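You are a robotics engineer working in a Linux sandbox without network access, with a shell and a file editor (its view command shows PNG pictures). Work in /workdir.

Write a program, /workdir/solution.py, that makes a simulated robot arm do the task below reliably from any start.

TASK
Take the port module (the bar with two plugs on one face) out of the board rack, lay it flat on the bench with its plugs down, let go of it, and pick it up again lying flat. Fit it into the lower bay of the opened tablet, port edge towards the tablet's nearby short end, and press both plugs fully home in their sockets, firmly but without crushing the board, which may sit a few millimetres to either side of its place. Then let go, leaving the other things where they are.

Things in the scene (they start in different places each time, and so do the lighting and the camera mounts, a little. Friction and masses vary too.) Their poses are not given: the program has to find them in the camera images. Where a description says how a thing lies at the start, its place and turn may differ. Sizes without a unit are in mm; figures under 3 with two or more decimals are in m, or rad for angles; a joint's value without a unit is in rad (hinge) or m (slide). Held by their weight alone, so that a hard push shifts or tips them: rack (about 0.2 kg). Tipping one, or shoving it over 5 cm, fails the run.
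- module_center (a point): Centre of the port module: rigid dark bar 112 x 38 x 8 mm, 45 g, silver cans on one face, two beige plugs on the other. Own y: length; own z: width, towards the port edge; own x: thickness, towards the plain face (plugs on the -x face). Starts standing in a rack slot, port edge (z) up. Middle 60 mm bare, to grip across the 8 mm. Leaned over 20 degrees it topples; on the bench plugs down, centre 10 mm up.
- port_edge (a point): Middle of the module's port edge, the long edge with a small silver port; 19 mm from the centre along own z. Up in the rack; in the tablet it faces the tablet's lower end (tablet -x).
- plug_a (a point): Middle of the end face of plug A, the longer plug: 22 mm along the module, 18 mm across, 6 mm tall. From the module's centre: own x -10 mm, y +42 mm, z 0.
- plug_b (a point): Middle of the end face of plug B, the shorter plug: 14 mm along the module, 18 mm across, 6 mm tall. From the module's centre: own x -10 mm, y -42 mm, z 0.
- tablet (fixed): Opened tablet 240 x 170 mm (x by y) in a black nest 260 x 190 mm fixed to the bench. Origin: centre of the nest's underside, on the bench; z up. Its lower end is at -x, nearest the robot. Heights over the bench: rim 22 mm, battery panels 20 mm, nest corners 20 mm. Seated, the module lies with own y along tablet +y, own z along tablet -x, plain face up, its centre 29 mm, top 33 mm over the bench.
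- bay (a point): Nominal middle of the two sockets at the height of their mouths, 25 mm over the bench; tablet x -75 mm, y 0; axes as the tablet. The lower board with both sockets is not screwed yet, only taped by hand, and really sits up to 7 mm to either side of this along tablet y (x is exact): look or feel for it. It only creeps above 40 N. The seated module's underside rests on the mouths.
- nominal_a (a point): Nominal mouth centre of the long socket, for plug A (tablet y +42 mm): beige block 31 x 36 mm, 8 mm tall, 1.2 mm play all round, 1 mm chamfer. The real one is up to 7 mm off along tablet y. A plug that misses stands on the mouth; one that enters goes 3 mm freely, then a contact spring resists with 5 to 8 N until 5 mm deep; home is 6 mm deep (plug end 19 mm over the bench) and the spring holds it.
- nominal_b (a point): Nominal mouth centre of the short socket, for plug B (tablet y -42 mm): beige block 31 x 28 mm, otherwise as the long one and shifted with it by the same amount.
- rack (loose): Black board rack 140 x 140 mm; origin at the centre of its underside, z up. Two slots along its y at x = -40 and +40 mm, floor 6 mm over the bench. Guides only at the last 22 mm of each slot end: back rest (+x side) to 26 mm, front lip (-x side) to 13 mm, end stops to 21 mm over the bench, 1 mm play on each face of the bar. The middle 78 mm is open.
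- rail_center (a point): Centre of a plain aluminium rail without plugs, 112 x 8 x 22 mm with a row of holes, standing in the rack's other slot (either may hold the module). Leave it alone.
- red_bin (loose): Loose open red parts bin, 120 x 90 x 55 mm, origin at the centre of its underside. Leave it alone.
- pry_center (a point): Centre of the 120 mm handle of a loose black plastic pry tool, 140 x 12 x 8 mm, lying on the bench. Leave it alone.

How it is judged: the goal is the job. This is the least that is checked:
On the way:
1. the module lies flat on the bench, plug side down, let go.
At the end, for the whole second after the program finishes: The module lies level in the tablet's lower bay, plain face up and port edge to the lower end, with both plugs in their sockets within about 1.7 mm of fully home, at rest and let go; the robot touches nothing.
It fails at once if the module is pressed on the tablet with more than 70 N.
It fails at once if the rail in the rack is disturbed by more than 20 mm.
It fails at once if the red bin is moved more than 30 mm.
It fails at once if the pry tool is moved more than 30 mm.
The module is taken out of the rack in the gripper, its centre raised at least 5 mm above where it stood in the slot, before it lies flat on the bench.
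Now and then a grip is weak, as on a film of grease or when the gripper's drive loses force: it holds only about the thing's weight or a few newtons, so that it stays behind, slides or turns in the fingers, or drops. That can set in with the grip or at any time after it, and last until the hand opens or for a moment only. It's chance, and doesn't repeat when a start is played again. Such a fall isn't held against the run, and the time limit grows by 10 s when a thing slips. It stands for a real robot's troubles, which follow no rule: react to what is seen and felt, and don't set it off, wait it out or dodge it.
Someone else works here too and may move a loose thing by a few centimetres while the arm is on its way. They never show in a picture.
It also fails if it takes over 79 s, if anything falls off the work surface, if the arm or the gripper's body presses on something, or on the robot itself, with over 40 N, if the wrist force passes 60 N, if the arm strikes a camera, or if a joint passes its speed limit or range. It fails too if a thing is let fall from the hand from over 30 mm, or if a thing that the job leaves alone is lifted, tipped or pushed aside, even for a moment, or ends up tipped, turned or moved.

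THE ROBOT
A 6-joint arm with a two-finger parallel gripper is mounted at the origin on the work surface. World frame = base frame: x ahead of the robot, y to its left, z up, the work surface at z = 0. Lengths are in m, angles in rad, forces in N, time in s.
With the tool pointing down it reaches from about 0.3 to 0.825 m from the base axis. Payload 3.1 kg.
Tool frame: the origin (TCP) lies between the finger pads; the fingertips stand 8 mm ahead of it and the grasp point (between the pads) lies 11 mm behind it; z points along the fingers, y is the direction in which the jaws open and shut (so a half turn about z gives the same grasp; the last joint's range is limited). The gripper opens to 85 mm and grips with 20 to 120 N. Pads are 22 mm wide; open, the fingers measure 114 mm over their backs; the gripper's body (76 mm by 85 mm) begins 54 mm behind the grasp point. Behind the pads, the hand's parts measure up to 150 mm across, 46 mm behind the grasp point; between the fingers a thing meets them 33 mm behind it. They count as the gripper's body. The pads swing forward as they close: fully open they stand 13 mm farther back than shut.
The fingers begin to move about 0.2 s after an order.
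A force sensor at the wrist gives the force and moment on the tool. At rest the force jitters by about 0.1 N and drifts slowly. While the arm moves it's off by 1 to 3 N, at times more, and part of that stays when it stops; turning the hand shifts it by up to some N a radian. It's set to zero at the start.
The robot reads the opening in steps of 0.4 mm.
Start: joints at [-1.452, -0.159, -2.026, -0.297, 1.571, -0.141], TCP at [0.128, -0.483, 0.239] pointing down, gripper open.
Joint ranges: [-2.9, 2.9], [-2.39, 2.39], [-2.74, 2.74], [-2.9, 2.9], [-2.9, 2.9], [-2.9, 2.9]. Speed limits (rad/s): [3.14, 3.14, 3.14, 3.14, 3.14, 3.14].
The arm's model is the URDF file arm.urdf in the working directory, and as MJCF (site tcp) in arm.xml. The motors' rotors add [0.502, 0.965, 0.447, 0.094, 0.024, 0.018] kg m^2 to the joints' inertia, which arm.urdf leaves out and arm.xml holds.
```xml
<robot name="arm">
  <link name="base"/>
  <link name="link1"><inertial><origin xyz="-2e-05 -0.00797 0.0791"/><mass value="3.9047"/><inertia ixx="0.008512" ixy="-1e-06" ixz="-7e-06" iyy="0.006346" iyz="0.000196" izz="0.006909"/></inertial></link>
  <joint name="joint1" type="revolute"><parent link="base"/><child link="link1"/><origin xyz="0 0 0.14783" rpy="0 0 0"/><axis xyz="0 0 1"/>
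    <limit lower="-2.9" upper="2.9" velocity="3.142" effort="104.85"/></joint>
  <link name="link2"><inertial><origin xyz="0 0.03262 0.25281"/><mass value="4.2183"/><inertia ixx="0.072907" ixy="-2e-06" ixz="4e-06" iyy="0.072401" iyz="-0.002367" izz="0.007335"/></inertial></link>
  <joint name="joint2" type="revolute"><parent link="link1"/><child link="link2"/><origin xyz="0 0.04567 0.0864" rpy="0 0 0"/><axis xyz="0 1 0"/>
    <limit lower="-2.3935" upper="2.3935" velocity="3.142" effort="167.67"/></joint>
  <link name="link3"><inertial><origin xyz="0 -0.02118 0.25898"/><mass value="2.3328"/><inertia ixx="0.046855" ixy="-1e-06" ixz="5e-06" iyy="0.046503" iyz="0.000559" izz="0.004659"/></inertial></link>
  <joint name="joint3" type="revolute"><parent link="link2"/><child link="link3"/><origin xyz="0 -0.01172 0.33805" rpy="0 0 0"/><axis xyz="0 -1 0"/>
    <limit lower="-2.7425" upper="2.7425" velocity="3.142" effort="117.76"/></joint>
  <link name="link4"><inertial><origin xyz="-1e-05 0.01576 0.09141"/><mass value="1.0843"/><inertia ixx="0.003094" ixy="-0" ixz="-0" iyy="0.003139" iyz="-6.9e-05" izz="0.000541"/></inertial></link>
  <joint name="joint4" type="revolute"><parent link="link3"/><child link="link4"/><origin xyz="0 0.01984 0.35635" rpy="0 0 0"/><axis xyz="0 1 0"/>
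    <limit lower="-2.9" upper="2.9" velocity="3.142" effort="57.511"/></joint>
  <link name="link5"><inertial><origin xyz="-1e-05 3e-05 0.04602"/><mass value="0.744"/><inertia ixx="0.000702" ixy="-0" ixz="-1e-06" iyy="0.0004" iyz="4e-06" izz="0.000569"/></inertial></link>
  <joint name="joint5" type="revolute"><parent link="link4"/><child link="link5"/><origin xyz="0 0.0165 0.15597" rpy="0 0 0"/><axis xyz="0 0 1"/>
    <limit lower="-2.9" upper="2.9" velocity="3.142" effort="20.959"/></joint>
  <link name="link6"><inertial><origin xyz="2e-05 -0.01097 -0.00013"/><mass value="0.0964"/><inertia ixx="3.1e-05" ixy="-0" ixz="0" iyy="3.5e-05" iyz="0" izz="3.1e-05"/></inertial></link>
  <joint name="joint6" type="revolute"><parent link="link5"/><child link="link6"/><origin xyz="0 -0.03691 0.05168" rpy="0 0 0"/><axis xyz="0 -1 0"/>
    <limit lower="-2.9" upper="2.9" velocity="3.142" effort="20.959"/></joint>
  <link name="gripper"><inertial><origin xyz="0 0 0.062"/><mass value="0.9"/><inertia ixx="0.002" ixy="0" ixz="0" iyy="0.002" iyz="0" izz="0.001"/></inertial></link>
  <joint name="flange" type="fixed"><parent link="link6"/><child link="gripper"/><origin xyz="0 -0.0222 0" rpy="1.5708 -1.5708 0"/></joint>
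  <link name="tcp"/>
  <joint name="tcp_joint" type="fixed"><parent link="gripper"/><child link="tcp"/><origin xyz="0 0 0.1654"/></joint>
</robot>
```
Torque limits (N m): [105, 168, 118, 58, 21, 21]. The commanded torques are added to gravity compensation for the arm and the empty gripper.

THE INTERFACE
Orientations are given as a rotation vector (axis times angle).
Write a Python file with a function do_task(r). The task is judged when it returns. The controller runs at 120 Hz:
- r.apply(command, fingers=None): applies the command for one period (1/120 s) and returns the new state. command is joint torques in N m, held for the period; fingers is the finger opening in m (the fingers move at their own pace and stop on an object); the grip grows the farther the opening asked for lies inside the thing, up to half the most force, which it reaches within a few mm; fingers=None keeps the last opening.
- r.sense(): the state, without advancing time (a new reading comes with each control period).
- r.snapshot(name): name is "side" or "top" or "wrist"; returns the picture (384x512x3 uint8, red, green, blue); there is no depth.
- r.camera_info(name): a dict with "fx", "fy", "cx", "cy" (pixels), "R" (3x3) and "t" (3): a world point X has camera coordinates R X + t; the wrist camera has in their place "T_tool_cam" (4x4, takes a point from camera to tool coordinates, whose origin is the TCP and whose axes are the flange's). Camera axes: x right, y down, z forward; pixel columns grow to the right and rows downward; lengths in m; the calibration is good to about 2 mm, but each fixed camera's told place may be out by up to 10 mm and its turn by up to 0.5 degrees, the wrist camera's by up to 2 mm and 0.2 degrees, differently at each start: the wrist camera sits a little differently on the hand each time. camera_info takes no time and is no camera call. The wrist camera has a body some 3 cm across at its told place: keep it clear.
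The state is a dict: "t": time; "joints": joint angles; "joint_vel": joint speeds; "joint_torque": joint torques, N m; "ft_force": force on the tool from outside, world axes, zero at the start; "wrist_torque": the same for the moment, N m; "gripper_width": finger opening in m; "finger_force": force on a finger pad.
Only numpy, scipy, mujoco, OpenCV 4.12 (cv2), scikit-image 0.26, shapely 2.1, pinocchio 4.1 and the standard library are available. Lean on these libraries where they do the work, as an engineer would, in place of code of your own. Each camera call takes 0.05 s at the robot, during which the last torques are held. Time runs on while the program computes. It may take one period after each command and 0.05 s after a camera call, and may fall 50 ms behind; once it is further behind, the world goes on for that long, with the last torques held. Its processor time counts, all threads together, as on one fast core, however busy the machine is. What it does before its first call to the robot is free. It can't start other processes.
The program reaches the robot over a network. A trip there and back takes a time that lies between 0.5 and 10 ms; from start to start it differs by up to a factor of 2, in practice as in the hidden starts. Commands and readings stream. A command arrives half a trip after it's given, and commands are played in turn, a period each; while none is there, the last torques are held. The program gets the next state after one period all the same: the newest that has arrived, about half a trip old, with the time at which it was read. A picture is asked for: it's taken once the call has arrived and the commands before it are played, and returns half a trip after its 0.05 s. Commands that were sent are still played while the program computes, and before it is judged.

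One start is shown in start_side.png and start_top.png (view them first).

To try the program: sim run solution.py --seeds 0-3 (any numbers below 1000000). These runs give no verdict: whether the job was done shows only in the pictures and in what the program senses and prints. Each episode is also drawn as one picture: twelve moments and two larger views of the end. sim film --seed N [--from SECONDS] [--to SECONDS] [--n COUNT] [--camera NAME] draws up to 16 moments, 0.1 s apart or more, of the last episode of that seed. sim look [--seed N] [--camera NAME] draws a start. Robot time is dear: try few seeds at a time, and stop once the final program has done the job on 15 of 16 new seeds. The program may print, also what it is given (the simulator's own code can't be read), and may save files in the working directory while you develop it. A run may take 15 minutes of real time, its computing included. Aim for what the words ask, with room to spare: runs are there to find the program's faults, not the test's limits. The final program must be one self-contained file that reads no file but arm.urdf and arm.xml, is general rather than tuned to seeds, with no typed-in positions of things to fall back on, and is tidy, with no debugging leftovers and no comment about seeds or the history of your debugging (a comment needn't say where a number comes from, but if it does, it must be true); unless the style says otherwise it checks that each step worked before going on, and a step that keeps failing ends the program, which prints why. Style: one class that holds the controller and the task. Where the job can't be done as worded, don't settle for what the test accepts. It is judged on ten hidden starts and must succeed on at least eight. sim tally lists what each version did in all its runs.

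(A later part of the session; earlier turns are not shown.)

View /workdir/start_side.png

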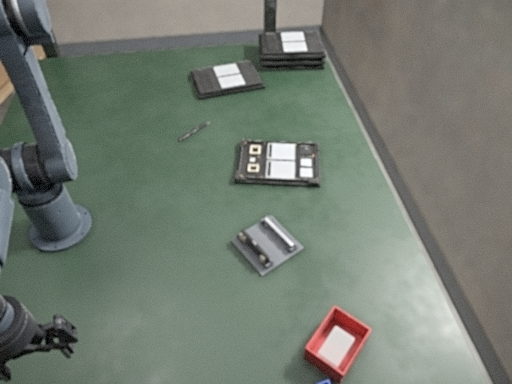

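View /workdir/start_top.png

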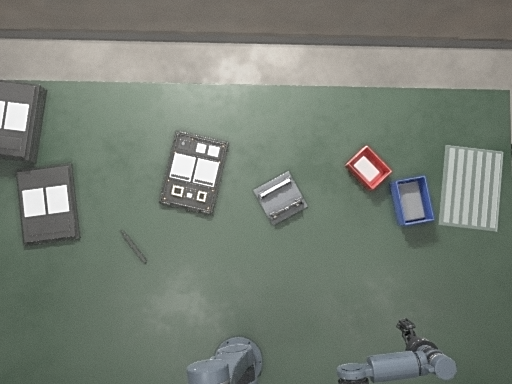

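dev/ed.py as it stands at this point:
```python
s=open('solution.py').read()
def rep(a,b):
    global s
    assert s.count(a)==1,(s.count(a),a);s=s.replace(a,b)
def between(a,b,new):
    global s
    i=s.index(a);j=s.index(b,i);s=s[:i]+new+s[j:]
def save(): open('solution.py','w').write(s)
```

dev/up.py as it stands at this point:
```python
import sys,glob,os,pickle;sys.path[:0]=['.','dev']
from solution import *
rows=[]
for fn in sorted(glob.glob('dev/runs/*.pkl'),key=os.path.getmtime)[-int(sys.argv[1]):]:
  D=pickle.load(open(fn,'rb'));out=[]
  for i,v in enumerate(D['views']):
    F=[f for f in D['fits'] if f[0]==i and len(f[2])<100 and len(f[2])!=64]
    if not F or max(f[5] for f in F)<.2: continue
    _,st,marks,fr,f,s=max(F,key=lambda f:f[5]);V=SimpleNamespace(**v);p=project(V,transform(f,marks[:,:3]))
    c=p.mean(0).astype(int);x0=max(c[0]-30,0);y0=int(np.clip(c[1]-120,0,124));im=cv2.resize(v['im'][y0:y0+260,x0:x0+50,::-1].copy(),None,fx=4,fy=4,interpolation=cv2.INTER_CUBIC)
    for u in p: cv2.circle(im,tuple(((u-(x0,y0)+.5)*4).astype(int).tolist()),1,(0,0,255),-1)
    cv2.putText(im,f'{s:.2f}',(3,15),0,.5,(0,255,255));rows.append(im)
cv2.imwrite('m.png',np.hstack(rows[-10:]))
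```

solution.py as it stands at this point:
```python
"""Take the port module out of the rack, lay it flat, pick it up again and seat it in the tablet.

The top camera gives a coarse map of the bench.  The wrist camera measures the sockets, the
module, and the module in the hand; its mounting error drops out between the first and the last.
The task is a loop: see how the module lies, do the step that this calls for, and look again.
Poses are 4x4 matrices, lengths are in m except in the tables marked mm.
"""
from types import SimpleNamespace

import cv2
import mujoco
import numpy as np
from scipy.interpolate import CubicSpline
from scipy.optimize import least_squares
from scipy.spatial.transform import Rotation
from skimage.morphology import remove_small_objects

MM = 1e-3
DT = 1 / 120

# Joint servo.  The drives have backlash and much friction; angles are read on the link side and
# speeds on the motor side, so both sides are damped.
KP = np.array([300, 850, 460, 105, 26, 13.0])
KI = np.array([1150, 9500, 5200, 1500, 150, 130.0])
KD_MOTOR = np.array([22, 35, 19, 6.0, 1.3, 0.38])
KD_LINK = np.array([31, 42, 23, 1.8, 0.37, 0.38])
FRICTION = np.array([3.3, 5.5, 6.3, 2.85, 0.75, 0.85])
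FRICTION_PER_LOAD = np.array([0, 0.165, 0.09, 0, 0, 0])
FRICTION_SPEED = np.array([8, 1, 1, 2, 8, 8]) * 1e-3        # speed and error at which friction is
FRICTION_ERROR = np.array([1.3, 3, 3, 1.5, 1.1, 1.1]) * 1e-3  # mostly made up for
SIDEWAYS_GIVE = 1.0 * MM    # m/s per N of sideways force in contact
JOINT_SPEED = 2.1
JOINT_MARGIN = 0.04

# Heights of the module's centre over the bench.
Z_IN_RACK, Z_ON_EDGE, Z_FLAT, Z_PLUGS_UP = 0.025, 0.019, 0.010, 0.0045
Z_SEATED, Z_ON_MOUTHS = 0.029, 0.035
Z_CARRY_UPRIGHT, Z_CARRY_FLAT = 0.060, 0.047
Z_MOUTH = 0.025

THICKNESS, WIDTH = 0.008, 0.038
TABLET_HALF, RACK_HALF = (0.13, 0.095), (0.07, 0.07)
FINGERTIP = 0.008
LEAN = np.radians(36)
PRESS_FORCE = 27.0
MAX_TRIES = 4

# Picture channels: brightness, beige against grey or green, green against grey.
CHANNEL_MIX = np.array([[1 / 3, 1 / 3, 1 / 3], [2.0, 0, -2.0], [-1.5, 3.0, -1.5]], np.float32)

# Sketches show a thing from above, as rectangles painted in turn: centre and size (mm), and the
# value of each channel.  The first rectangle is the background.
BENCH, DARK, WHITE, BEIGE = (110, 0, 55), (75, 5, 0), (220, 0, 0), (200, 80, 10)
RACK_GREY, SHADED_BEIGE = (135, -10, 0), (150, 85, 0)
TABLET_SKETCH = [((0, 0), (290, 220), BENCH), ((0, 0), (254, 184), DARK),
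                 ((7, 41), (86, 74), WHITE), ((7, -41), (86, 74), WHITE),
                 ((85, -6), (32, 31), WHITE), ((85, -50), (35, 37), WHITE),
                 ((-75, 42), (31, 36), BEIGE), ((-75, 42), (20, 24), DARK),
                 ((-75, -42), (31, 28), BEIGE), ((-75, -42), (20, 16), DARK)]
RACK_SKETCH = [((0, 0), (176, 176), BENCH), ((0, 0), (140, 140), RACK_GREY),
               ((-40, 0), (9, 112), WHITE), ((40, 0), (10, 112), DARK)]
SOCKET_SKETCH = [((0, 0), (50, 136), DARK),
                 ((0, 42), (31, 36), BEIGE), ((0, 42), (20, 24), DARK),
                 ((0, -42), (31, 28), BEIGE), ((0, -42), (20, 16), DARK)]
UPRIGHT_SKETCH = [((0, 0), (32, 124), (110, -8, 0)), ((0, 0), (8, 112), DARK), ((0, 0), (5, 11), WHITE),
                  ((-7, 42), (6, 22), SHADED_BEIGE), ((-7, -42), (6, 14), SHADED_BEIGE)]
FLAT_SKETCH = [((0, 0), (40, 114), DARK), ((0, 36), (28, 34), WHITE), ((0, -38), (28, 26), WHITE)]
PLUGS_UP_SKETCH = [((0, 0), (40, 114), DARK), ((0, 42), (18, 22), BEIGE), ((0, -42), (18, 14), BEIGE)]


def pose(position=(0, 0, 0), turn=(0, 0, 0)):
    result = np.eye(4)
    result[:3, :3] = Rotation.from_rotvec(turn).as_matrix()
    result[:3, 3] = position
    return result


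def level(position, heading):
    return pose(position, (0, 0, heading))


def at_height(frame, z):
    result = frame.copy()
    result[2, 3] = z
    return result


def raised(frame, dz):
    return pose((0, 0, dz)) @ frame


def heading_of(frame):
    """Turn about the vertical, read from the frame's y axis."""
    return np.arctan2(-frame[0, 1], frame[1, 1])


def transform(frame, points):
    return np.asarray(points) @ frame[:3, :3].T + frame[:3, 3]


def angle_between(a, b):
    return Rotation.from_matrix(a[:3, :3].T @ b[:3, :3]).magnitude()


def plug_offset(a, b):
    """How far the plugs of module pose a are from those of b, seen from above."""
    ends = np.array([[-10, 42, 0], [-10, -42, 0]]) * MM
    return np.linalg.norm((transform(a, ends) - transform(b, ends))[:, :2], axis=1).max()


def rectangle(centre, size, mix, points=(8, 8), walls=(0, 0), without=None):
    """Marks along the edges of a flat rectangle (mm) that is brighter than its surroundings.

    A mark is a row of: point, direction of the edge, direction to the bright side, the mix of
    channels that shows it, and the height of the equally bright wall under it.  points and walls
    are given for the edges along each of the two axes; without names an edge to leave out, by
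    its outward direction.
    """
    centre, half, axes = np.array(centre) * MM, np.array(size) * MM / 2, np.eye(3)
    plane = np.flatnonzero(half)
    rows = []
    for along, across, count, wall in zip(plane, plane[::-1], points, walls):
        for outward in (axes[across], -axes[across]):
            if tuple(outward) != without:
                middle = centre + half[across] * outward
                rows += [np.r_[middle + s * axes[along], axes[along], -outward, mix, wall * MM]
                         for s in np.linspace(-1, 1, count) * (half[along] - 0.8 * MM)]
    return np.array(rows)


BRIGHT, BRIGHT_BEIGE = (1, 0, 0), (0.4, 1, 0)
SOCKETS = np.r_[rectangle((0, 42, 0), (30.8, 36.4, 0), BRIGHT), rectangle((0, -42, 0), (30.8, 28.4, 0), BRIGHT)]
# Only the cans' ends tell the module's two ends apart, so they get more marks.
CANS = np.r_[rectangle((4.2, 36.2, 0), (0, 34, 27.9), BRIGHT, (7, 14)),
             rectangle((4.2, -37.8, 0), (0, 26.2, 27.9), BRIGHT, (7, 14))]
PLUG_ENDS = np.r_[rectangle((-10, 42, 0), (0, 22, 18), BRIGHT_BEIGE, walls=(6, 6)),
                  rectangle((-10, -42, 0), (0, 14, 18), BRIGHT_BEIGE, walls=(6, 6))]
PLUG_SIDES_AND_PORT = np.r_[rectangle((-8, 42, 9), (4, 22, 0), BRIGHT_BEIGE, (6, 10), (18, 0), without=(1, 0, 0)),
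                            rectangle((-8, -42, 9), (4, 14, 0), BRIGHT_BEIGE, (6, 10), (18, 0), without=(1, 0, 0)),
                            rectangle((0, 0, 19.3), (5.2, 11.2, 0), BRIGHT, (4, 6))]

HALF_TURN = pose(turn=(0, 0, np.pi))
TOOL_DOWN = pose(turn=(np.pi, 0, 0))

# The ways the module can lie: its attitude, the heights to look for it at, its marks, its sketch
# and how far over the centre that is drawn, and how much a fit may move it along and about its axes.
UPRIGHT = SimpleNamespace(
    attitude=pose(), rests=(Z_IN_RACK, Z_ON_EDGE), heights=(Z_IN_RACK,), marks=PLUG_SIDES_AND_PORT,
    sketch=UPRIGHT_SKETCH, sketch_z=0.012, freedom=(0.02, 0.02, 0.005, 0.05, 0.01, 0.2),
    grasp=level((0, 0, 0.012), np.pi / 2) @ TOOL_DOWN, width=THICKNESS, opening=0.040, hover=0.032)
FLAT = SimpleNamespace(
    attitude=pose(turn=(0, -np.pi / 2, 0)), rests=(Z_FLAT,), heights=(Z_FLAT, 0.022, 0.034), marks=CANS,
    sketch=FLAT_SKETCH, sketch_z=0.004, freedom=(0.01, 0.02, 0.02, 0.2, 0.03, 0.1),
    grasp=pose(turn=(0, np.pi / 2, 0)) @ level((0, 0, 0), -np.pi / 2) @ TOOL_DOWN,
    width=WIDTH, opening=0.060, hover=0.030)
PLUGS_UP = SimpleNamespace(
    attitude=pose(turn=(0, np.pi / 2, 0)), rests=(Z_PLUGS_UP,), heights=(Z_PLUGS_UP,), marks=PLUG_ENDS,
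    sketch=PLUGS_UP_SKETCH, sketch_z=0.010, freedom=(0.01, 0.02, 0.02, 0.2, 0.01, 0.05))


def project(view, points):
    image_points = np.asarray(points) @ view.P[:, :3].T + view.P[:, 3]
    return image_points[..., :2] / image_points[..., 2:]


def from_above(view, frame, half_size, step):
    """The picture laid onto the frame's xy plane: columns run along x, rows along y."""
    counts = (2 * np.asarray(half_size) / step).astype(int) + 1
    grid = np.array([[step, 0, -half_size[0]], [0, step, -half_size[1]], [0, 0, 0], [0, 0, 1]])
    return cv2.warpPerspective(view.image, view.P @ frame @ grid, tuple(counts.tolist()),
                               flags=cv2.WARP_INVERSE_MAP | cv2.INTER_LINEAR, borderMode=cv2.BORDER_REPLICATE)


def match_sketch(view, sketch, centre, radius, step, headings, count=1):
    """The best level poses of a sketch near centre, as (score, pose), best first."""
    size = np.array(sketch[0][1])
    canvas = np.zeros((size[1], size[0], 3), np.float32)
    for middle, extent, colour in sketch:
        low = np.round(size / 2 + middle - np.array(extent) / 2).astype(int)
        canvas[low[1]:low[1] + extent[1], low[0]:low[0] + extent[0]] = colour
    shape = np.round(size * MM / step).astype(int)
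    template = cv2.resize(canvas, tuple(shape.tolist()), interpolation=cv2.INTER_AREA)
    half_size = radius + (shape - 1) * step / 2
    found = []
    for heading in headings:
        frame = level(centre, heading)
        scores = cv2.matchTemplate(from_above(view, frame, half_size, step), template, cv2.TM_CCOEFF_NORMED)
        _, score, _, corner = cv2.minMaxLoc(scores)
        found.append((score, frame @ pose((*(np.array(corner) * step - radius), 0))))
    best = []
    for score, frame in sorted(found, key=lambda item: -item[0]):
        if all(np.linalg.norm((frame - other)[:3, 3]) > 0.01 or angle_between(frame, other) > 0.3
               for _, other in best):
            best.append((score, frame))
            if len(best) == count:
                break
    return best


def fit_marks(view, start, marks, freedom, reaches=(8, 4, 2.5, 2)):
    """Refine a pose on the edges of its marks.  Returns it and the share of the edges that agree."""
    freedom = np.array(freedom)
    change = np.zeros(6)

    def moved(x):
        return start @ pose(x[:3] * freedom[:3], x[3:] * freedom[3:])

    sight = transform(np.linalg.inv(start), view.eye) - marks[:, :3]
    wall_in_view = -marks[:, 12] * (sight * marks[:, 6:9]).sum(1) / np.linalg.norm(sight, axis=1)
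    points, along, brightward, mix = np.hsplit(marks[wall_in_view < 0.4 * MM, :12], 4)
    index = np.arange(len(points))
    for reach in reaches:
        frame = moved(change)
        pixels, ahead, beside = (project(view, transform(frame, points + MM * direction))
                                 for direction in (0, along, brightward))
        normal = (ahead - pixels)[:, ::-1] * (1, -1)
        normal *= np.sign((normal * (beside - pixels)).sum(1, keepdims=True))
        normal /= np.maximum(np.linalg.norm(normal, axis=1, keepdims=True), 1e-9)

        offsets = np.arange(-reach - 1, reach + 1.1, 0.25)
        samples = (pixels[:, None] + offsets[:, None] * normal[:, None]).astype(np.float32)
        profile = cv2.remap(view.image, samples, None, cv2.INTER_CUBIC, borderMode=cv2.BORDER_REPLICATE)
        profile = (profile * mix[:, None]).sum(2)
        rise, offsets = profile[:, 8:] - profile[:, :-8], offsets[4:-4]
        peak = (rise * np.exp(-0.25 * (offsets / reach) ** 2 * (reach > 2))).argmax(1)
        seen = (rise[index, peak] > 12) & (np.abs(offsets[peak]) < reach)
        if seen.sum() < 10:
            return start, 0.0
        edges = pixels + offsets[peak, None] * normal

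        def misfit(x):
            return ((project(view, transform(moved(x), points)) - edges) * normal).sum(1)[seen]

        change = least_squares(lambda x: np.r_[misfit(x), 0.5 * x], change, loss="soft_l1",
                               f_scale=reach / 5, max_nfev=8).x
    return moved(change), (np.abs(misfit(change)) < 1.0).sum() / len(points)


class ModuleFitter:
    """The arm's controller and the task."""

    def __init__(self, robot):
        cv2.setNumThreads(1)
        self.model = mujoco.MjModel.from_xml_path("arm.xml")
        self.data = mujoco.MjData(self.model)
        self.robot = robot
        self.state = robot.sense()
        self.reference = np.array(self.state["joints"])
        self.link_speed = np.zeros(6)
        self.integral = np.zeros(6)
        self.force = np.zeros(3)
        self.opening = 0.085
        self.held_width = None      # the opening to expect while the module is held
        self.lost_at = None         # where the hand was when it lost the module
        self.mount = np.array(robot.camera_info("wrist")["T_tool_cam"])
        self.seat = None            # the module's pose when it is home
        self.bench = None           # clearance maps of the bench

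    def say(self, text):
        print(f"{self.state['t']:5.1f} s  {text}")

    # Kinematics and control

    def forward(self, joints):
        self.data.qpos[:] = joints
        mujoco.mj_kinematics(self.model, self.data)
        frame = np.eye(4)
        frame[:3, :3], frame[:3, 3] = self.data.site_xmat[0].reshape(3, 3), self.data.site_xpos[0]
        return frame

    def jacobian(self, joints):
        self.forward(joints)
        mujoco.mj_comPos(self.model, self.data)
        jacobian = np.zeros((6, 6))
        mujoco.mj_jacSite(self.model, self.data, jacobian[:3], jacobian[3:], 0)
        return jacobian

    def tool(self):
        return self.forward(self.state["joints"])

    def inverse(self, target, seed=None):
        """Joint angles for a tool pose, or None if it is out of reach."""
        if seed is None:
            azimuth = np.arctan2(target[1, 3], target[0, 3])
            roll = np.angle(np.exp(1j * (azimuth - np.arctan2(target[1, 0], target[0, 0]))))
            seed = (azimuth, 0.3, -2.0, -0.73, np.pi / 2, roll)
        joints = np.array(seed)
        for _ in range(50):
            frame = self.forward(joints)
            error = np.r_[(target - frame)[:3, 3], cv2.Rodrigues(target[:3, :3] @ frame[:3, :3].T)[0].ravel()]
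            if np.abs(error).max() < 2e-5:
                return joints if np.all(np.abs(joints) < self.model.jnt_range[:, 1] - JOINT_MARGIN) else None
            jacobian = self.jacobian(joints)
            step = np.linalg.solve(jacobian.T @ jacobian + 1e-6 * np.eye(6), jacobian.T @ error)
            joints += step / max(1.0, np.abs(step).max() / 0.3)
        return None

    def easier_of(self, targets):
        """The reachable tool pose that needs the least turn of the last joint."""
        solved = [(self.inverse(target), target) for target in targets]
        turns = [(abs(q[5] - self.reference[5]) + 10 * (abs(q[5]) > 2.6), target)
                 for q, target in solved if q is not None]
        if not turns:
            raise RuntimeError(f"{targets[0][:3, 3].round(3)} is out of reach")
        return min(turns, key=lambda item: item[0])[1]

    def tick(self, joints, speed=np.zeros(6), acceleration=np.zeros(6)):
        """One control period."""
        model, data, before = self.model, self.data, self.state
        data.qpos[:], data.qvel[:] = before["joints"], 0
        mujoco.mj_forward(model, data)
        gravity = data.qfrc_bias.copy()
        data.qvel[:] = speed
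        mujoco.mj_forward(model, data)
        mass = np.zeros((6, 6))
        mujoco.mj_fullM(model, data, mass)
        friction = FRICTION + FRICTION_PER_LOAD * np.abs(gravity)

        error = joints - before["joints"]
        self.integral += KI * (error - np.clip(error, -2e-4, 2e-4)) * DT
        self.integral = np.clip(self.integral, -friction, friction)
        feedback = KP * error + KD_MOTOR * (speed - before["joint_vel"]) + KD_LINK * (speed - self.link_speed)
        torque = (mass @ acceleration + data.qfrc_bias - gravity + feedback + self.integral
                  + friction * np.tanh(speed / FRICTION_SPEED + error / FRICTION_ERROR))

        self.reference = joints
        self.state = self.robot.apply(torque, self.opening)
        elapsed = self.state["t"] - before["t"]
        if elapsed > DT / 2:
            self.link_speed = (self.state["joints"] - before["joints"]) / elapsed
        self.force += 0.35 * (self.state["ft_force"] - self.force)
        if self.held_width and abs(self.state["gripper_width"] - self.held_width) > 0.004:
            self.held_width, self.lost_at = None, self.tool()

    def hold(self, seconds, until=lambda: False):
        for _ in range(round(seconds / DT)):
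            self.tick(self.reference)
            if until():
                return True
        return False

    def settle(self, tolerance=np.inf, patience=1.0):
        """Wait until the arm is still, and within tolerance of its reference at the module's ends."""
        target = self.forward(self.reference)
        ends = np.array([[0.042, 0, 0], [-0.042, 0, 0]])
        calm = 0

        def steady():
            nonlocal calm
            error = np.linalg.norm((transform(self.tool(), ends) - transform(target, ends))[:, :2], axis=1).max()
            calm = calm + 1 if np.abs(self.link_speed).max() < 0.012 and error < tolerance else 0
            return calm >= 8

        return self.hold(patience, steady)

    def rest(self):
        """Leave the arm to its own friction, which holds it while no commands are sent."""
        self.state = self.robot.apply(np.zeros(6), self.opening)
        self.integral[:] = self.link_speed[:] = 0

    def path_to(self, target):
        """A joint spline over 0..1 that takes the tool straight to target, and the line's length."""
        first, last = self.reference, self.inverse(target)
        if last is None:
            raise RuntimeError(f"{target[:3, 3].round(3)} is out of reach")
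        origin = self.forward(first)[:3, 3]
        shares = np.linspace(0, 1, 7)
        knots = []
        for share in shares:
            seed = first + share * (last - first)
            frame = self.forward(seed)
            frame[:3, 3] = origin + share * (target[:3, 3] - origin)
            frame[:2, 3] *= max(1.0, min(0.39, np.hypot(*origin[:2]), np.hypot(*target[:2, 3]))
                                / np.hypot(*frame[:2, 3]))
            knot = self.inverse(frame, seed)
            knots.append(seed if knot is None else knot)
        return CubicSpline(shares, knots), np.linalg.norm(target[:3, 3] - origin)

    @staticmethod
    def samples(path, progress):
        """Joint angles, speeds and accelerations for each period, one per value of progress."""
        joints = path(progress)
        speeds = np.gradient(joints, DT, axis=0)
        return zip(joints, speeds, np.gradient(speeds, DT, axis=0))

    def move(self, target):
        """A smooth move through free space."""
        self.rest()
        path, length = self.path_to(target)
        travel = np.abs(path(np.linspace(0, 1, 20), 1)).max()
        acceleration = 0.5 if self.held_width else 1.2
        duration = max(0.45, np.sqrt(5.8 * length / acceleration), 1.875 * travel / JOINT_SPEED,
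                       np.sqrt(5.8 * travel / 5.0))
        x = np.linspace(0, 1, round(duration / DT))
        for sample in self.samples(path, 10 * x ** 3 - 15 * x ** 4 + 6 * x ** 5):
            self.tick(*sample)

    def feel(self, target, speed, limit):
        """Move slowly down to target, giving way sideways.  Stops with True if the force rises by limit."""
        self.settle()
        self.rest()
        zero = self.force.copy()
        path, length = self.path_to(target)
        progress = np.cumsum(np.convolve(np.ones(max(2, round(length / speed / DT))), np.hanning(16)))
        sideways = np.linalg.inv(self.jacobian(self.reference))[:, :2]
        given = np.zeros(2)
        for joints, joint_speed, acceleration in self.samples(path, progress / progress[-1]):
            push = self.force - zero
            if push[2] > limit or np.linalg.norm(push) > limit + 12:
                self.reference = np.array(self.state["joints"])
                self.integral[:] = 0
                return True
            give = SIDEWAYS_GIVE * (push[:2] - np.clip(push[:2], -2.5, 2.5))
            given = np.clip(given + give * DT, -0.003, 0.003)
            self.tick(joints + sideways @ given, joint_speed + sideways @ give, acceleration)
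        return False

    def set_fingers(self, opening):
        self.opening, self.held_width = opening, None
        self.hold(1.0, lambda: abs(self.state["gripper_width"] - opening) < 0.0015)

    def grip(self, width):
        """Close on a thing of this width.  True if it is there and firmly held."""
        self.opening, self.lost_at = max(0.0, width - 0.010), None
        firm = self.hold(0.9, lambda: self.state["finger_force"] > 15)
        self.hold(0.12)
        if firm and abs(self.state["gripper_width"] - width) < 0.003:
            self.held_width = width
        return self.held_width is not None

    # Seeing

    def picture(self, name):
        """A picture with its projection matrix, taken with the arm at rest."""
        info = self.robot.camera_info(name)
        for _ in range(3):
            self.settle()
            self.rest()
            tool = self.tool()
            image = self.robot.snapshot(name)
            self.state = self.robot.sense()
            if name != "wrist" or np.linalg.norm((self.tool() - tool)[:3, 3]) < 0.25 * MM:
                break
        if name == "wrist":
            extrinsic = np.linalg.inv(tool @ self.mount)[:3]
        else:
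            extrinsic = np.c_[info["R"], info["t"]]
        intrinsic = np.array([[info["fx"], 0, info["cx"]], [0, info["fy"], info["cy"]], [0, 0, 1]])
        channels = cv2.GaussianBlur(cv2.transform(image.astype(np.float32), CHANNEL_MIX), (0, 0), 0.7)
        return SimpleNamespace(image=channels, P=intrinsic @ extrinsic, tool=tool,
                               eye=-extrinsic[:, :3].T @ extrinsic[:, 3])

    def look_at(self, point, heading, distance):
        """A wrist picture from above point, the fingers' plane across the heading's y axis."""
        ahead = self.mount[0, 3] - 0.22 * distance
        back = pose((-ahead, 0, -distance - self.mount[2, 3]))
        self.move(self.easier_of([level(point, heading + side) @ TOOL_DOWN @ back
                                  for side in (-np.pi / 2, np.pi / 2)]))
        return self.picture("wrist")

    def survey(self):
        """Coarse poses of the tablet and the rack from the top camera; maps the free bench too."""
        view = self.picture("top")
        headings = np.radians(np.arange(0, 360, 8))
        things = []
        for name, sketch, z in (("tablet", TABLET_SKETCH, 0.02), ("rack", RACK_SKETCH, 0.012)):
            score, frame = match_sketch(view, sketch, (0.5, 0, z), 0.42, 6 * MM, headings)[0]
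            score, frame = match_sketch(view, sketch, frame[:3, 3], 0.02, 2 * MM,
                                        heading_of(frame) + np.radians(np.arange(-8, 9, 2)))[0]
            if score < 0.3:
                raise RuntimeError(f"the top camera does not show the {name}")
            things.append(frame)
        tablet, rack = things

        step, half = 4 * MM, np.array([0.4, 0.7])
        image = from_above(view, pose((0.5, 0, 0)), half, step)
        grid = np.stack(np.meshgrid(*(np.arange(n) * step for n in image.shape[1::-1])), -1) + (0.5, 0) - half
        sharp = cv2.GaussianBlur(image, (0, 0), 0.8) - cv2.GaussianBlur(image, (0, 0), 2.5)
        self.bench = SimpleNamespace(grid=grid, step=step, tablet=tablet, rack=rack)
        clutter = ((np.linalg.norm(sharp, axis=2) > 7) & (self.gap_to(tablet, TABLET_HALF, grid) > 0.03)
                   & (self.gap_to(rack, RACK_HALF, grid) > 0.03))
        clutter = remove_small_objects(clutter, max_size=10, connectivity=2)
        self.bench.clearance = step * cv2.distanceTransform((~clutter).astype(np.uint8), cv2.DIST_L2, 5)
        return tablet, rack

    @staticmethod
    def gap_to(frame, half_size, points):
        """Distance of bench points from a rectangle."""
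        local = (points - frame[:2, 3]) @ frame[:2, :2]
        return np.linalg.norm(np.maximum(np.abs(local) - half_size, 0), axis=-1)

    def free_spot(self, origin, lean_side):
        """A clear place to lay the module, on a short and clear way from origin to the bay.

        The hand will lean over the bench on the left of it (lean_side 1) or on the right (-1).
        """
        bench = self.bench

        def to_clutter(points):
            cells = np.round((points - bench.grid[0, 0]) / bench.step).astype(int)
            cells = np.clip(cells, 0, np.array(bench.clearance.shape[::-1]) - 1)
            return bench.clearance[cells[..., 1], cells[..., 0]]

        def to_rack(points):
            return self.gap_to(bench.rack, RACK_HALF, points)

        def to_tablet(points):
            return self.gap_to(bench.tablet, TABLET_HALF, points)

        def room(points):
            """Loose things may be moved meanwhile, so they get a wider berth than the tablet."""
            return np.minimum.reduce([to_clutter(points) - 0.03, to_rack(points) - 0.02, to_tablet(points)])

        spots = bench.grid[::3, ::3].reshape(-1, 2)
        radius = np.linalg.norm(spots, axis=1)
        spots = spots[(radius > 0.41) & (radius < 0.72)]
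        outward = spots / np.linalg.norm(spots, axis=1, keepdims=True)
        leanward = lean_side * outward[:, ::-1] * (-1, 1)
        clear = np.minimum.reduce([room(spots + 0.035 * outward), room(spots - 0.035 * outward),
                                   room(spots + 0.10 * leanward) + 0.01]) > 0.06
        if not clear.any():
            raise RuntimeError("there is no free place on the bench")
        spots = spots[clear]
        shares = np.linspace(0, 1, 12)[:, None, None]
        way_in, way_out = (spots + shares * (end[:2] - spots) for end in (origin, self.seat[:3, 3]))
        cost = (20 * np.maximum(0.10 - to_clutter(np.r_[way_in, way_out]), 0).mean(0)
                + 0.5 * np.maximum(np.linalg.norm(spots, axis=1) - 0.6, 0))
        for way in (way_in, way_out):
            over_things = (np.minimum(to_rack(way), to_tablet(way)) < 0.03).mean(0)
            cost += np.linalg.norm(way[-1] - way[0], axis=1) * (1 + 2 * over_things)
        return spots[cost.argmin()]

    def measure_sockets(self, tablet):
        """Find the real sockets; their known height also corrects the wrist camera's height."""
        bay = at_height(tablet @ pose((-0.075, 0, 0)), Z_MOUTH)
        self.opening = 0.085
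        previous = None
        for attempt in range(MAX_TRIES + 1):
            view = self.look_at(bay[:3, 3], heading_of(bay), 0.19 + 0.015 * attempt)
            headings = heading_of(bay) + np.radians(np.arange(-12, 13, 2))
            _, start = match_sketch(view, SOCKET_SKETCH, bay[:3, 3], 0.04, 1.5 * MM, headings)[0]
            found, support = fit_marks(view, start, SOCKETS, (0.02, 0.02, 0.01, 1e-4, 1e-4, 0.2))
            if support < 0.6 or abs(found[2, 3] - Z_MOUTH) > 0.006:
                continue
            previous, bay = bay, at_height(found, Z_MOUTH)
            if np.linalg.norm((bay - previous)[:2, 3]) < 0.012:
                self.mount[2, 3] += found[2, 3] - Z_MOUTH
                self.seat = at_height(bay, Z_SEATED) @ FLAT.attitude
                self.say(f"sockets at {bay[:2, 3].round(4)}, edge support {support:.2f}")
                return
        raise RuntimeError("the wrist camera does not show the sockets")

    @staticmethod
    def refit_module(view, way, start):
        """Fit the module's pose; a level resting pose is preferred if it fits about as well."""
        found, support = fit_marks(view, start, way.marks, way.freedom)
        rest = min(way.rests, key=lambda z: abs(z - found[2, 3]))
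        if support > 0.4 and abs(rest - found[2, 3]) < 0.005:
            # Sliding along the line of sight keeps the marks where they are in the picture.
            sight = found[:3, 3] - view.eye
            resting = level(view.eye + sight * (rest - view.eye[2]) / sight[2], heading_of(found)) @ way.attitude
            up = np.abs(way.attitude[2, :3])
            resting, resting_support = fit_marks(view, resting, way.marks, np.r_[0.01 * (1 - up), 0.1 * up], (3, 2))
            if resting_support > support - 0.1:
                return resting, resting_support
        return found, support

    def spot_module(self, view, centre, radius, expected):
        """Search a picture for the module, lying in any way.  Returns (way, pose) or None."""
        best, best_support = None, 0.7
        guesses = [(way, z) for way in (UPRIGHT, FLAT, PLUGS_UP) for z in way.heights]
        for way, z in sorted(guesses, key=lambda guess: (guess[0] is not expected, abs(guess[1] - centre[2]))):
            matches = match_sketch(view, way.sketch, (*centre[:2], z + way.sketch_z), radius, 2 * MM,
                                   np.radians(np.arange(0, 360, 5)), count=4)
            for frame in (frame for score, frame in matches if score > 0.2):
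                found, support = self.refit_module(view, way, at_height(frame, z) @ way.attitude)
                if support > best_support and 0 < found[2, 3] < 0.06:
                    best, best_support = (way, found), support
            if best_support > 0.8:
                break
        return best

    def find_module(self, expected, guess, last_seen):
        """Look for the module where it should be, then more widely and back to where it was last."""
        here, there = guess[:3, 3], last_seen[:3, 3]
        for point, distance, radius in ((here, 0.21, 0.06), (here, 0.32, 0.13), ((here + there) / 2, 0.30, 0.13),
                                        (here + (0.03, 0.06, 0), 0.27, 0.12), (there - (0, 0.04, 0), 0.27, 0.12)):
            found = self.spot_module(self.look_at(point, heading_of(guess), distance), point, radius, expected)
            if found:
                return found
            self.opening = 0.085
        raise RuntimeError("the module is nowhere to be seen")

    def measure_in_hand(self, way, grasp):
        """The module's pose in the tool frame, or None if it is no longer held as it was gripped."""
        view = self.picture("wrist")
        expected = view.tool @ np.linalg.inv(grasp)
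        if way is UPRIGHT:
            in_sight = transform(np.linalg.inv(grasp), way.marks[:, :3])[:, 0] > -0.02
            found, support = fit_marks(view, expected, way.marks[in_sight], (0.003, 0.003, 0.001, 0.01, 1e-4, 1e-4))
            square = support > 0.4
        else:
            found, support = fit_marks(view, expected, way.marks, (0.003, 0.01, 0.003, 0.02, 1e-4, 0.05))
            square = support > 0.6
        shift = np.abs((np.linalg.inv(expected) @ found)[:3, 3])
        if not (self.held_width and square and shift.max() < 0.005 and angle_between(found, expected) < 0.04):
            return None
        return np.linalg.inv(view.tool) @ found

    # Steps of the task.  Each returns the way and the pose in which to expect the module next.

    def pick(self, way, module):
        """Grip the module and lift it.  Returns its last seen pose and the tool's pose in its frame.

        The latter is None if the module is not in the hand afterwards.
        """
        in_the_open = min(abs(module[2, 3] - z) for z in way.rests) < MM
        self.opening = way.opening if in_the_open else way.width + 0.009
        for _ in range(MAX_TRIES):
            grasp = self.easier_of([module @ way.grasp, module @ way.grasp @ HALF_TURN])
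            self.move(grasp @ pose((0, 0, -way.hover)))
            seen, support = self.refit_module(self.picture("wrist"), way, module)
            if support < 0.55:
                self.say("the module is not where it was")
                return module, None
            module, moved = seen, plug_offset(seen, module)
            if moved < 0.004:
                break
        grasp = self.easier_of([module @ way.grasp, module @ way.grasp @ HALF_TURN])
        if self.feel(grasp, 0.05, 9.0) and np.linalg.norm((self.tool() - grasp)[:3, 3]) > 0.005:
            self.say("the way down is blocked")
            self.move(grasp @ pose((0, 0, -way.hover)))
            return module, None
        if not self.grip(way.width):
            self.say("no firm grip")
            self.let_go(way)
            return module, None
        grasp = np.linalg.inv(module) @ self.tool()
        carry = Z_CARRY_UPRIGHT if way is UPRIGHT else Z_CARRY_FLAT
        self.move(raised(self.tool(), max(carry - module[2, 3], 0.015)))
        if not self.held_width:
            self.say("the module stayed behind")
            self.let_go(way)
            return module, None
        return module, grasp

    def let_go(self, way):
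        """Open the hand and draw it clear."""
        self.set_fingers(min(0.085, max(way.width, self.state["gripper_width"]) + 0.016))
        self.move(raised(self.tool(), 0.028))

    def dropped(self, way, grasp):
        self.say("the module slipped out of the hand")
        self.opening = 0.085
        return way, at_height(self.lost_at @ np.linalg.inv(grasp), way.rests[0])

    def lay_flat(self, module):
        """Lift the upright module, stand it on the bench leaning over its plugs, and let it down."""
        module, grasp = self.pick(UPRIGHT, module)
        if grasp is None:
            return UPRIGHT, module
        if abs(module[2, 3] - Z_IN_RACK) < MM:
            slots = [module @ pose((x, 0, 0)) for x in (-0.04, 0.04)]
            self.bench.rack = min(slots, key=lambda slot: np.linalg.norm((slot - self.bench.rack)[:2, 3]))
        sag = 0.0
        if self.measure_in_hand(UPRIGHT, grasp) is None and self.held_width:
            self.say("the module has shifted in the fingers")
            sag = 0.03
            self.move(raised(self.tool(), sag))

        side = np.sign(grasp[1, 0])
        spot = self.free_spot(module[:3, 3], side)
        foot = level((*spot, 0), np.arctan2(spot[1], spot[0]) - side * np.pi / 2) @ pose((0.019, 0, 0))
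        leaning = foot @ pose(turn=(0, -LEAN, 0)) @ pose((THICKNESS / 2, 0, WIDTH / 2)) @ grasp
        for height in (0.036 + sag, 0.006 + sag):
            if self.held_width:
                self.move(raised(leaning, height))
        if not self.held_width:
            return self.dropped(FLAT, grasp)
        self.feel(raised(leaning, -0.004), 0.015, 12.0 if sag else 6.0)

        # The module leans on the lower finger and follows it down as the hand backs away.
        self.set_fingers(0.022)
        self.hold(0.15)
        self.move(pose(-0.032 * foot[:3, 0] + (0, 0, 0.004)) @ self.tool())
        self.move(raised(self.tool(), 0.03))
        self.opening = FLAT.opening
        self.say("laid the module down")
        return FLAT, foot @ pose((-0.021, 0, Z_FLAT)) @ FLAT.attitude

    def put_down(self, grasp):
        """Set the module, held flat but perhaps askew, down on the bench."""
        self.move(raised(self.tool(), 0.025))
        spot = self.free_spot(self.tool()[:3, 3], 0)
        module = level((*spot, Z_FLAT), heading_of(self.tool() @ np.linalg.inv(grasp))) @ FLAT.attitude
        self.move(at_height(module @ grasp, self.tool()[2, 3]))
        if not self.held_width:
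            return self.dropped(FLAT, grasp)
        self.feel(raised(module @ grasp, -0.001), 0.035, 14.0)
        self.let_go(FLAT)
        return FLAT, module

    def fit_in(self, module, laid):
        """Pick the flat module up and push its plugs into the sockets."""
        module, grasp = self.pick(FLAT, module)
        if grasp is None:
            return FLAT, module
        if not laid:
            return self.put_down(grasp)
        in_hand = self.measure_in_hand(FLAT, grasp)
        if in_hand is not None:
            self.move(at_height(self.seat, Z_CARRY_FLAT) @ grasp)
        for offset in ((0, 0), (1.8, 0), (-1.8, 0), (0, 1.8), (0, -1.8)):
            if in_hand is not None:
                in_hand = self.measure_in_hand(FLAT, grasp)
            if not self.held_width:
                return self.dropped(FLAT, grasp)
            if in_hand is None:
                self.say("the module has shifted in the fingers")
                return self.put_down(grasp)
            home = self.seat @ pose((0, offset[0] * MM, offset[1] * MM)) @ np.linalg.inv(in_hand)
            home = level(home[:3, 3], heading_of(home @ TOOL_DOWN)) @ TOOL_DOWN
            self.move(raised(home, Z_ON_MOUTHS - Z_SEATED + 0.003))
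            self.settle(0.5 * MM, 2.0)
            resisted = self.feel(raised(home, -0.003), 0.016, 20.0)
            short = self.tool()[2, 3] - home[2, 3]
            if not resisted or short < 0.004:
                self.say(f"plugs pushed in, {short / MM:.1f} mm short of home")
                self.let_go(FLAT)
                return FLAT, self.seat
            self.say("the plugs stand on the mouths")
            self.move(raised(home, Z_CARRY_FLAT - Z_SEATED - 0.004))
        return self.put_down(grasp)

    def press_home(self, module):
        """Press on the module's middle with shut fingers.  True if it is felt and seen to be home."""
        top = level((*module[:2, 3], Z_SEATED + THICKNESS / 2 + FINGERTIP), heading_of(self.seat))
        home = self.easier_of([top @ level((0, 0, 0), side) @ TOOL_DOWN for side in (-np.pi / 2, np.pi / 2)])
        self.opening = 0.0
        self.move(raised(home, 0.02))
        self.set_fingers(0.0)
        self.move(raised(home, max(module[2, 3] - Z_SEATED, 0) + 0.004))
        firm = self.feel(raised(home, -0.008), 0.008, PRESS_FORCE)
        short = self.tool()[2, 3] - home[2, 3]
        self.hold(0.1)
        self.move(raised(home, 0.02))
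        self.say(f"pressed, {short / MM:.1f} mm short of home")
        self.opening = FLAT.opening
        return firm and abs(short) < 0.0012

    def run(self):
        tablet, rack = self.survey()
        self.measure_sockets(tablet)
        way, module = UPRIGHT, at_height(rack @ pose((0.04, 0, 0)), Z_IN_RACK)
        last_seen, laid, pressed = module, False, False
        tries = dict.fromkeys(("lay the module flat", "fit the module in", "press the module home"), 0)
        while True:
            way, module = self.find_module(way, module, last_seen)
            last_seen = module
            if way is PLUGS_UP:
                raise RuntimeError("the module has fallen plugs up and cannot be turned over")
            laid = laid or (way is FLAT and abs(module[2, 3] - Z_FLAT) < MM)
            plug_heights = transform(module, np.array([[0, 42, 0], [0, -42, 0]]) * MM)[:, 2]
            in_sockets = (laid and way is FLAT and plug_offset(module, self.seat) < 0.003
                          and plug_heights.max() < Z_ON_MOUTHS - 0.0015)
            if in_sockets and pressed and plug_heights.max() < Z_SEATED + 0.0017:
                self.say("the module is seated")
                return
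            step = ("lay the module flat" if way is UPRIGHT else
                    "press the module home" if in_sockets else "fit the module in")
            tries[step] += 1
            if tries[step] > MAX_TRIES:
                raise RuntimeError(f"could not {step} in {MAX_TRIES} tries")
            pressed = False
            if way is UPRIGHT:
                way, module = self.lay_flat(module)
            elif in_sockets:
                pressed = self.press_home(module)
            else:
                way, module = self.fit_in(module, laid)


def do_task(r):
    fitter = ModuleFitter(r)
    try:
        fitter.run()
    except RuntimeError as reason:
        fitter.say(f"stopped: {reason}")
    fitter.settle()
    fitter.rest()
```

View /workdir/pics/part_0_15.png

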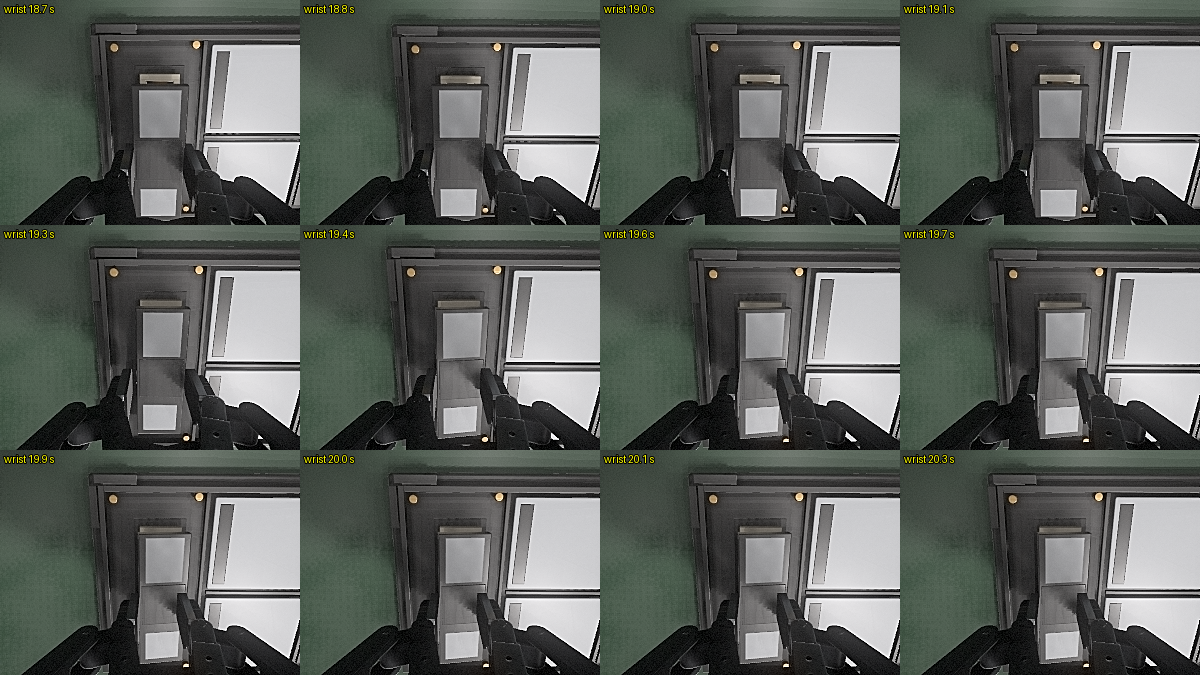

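```bash
cd /workdir; cat > dev/edit4.py <<'E'
from ed import *
between('    def move(','    def feel(','''    def halt(self):
        self.reference = np.array(self.state["joints"])
        self.integral[:] = 0

    def move(self, target):
        """A smooth move through free space.  On the way down it stops if it meets something or loses the module."""
        self.rest()
        path, length = self.path_to(target)
        travel = np.abs(path(np.linspace(0, 1, 20), 1)).max()
        holding, sinking = self.held_width, target[2, 3] < self.tool()[2, 3] - 0.003
        duration = max(0.45, np.sqrt(5.8 * length / (0.5 if holding else 1.2)), 1.875 * travel / JOINT_SPEED,
                       np.sqrt(5.8 * travel / 5.0))
        x = np.linspace(0, 1, round(duration / DT))
        for sample in self.samples(path, 10 * x ** 3 - 15 * x ** 4 + 6 * x ** 5):
            self.tick(*sample)
            if sinking and (self.force[2] > 14 or (length < 0.07 and holding != self.held_width)):
                return self.halt()

''')
rep('''        zero = self.force.copy()
''','''        zero = np.clip(self.force, -10, (10, 10, 4))
''')
rep('''                self.reference = np.array(self.state["joints"])
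                self.integral[:] = 0
                return True''','''                self.halt()
                return True''')
rep('rise[index, peak] > 12','rise[index, peak] > 7')
between('        previous = None\n','    @staticmethod\n    def refit','''        for shift in ((0, 0, 0), (0, 0, 0), (0.05, 0, 0), (0, 0.04, 0), (0, -0.04, 0)):
            view = self.look_at(bay[:3, 3] + shift, heading_of(bay), 0.19 + np.linalg.norm(shift))
            headings = heading_of(bay) + np.radians(np.arange(-12, 13, 2))
            _, start = match_sketch(view, SOCKET_SKETCH, bay[:3, 3], 0.04, 1.5 * MM, headings)[0]
            found, support = fit_marks(view, start, SOCKETS, (0.02, 0.02, 0.01, 1e-4, 1e-4, 0.2))
            if support < 0.75 or abs(found[2, 3] - Z_MOUTH) > 0.006:
                continue
            previous, bay = bay, at_height(found, Z_MOUTH)
            if np.linalg.norm((bay - previous)[:2, 3]) < 0.015:
                self.mount[2, 3] += found[2, 3] - Z_MOUTH
                self.seat = at_height(bay, Z_SEATED) @ FLAT.attitude
                self.say(f"sockets at {bay[:2, 3].round(4)}")
                return
        raise RuntimeError("the wrist camera does not show the sockets")

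''')
rep('''            if found:
                return found
''','''            if found and (distance > 0.25 or np.linalg.norm(found[1][:2, 3] - point[:2]) > 0.03):
                way, module = found
                view = self.look_at(module[:3, 3], heading_of(module), 0.21)
                found = self.spot_module(view, module[:3, 3], 0.02, way) or found
            if found:
                return found
''')
between('    def measure_in_hand','    # Steps of','''    def measure_in_hand(self, way, grasp):
        """The module's pose in the tool frame, or None if it is no longer held as it was gripped."""
        view = self.picture("wrist")
        expected = view.tool @ np.linalg.inv(grasp)
        marks = way.marks
        if way is UPRIGHT:      # the fingers hide the far plug
            marks = marks[transform(np.linalg.inv(grasp), marks[:, :3])[:, 0] > -0.02]
        found, support = fit_marks(view, expected, marks, way.freedom_in_hand, (6, 3, 2))
        shift = np.abs((np.linalg.inv(expected) @ found)[:3, 3]).max()
        if self.held_width and support > 0.45 and shift < 0.004 and angle_between(found, expected) < 0.04:
            return np.linalg.inv(view.tool) @ found
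        return None

''')
rep('and how much a fit may move it along and about its axes.','and how much a fit may move it along and about its axes\n# when it lies free and when it is in the hand.')
rep('''0.05, 0.01, 0.2),
''','''0.05, 0.01, 0.2),
    freedom_in_hand=(0.003, 0.003, 0.001, 0.01, 1e-4, 1e-4),
''')
rep('''0.2, 0.03, 0.1),
''','''0.2, 0.03, 0.1),
    freedom_in_hand=(0.001, 0.005, 0.003, 0.002, 1e-4, 0.005),
''')
between('    def pick(','        if self.feel(grasp','''    def pick(self, way, module):
        """Grip the module and lift it.  Returns the tool's pose in its frame, or None on failure."""
        in_the_open = min(abs(module[2, 3] - z) for z in way.rests) < MM
        self.opening = way.opening if in_the_open else way.width + 0.009
        grasp = self.easier_of([module @ way.grasp, module @ way.grasp @ HALF_TURN])
        self.move(grasp @ pose((0, 0, -way.hover)))
        seen, support = fit_marks(self.picture("wrist"), module, way.marks, [1.5 * MM] * 3 + [0.003] * 3, (5, 3, 2))
        if support < 0.45 or plug_offset(seen, module) > 0.004:
            self.say("the module is not where it was")
            return None
''')
s0=open('solution.py').read()
import ed
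ed.s=ed.s.replace('return module, None','return None')
between('        grasp = np.linalg.inv(module) @ self.tool()','        carry = ','''        # The jaws have squared and centred the module; along the pads it is where it was.
        along_pads = transform(np.linalg.inv(self.tool()), module[:3, 3]) * (1, 0, 1)
        in_hand = np.linalg.inv(grasp) @ module
        in_hand[:3, 3] = along_pads
''')
rep('        return module, grasp\n','        return np.linalg.inv(in_hand)\n')
rep('module, grasp = self.pick(UPRIGHT','grasp = self.pick(UPRIGHT');rep('module, grasp = self.pick(FLAT','grasp = self.pick(FLAT')
rep('''            self.settle(0.5 * MM, 2.0)
''','''            if self.held_width:
                self.settle(0.5 * MM, 2.0)
            if not self.held_width:
                return self.dropped(FLAT, grasp)
''')
rep('''        self.say("the module slipped out of the hand")
        self.opening = 0.085
''','''        self.say("the module slipped out of the hand")
        self.move(raised(self.tool(), 0.02))
        self.opening = 0.085
''')
rep('''            if not resisted or short < 0.004:''','''            if not self.held_width:
                return self.dropped(FLAT, grasp)
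            if not resisted or short < 0.004:''')
rep('MAX_TRIES = 4','MAX_TRIES = 5')
save()
E
PYTHONPATH=dev python dev/edit4.py
cat > dev/off.py <<'E'
import sys,glob,os,pickle;sys.path[:0]=['.','dev']
from solution import *
def V(v): return SimpleNamespace(P=v['P'],eye=v['eye'],tool=v['tool'],image=cv2.GaussianBlur(cv2.transform(v['im'].astype(np.float32),CHANNEL_MIX),(0,0),.7))
rng=np.random.default_rng(0)
for fn in sorted(glob.glob('dev/runs/*.pkl')):
  D=pickle.load(open(fn,'rb'));o=[]
  for i,v in enumerate(D['views']):
    F=[f for f in D['fits'] if f[0]==i and len(f[2])==84]
    if len(F)!=1 or abs((np.linalg.inv(v['tool'])@F[0][1])[2,3])>.004: continue
    v=V(v);st=F[0][1];h=np.linalg.inv(v.tool)@st;h[:3,:3]=np.round(h[:3,:3]);h[1,3]=0;st=v.tool@h
    f,s=fit_marks(v,st,CANS,FLAT.freedom_in_hand,(6,3,2));o.append((i,round(float(s),2),((np.linalg.inv(v.tool)@f)[:3,3]*1e3).round(1).tolist(),round(float(np.degrees(angle_between(f,st))),1)))
  print(fn[9:14],o)
# sensitivity to real shifts
for d in [(0,0,0,0),(3,0,0,0),(6,0,0,0),(0,3,0,0),(0,7,0,0),(0,0,0,2),(0,0,0,4),(0,0,0,8)]:
    st2=st@pose(np.array(d[:3])*1e-3,(0,0,np.radians(d[3])));f2,s=fit_marks(v,st2,CANS,FLAT.freedom_in_hand,(6,3,2));print(d,round(s,2),((np.linalg.inv(f)@f2)[:3,3]*1e3).round(1),np.degrees([angle_between(f2,st2),angle_between(f2,f)]).round(1))
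E
python dev/off.py
```

```text
00350 [(7, 1.0, [-0.3, 1.5, 1.0], 0.1), (8, 0.44, [1.2, 0.4, 1.5], 0.4), (11, 1.0, [-1.3, 1.3, 2.8], 0.4), (12, 1.0, [-1.3, 1.3, 2.8], 0.4)]
10231 [(7, 1.0, [0.1, 0.8, 0.4], 0.1), (8, 0.75, [-4.8, 0.0, 12.3], 4.0), (11, 0.68, [-0.8, 0.8, 2.2], 0.1), (12, 0.67, [-0.7, 0.9, 2.0], 0.1), (15, 1.0, [0.3, 0.8, 0.3], 0.2), (16, 1.0, [0.3, 0.8, 0.3], 0.2)]
10748 [(9, 1.0, [0.8, 1.9, 0.9], 0.3), (10, 1.0, [0.8, 1.9, 0.9], 0.3)]
10921 [(8, 1.0, [-0.4, 0.8, 1.1], 0.2), (9, 0.35, [2.8, -0.4, -2.7], 3.0), (12, 1.0, [0.1, 0.8, 1.0], 0.2), (13, 1.0, [0.1, 0.8, 1.1], 0.2)]
68264 [(7, 1.0, [0.2, 1.3, 0.3], 0.3), (8, 0.8, [-0.6, 1.1, 6.1], 4.4), (11, 1.0, [0.2, 1.1, 0.9], 0.2), (12, 1.0, [0.1, 1.1, 0.9], 0.2)]
89412 [(8, 1.0, [-0.7, 0.1, 1.1], 0.0), (9, 0.49, [-5.5, -0.1, 6.1], 3.7), (13, 0.73, [1.7, 0.4, 0.5], 1.8), (16, 0.92, [-0.6, 0.1, 0.5], 0.1), (17, 0.74, [-1.0, 0.2, 0.8], 1.5), (20, 0.63, [-1.2, 0.2, 1.5], 3.3)]
Traceback (most recent call last):
  File "/workdir/dev/off.py", line 15, in <module>
    st2=st@pose(np.array(d[:3])*1e-3,(0,0,np.radians(d[3])));f2,s=fit_marks(v,st2,CANS,FLAT.freedom_in_hand,(6,3,2));print(d,round(s,2),((np.linalg.inv(f)@f2)[:3,3]*1e3).round(1),np.degrees([angle_between(f2,st2),angle_between(f2,f)]).round(1))
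                                                                  ~~~~~~~~~^^^^^^^^^^^^^^^^^^^^^^^^^^^^^^^^^^^^^^^^^
  File "/workdir/solution.py", line 211, in fit_marks
    sight = transform(np.linalg.inv(start), view.eye) - marks[:, :3]
                                            ^^^^^^^^
AttributeError: 'dict' object has no attribute 'eye'
```

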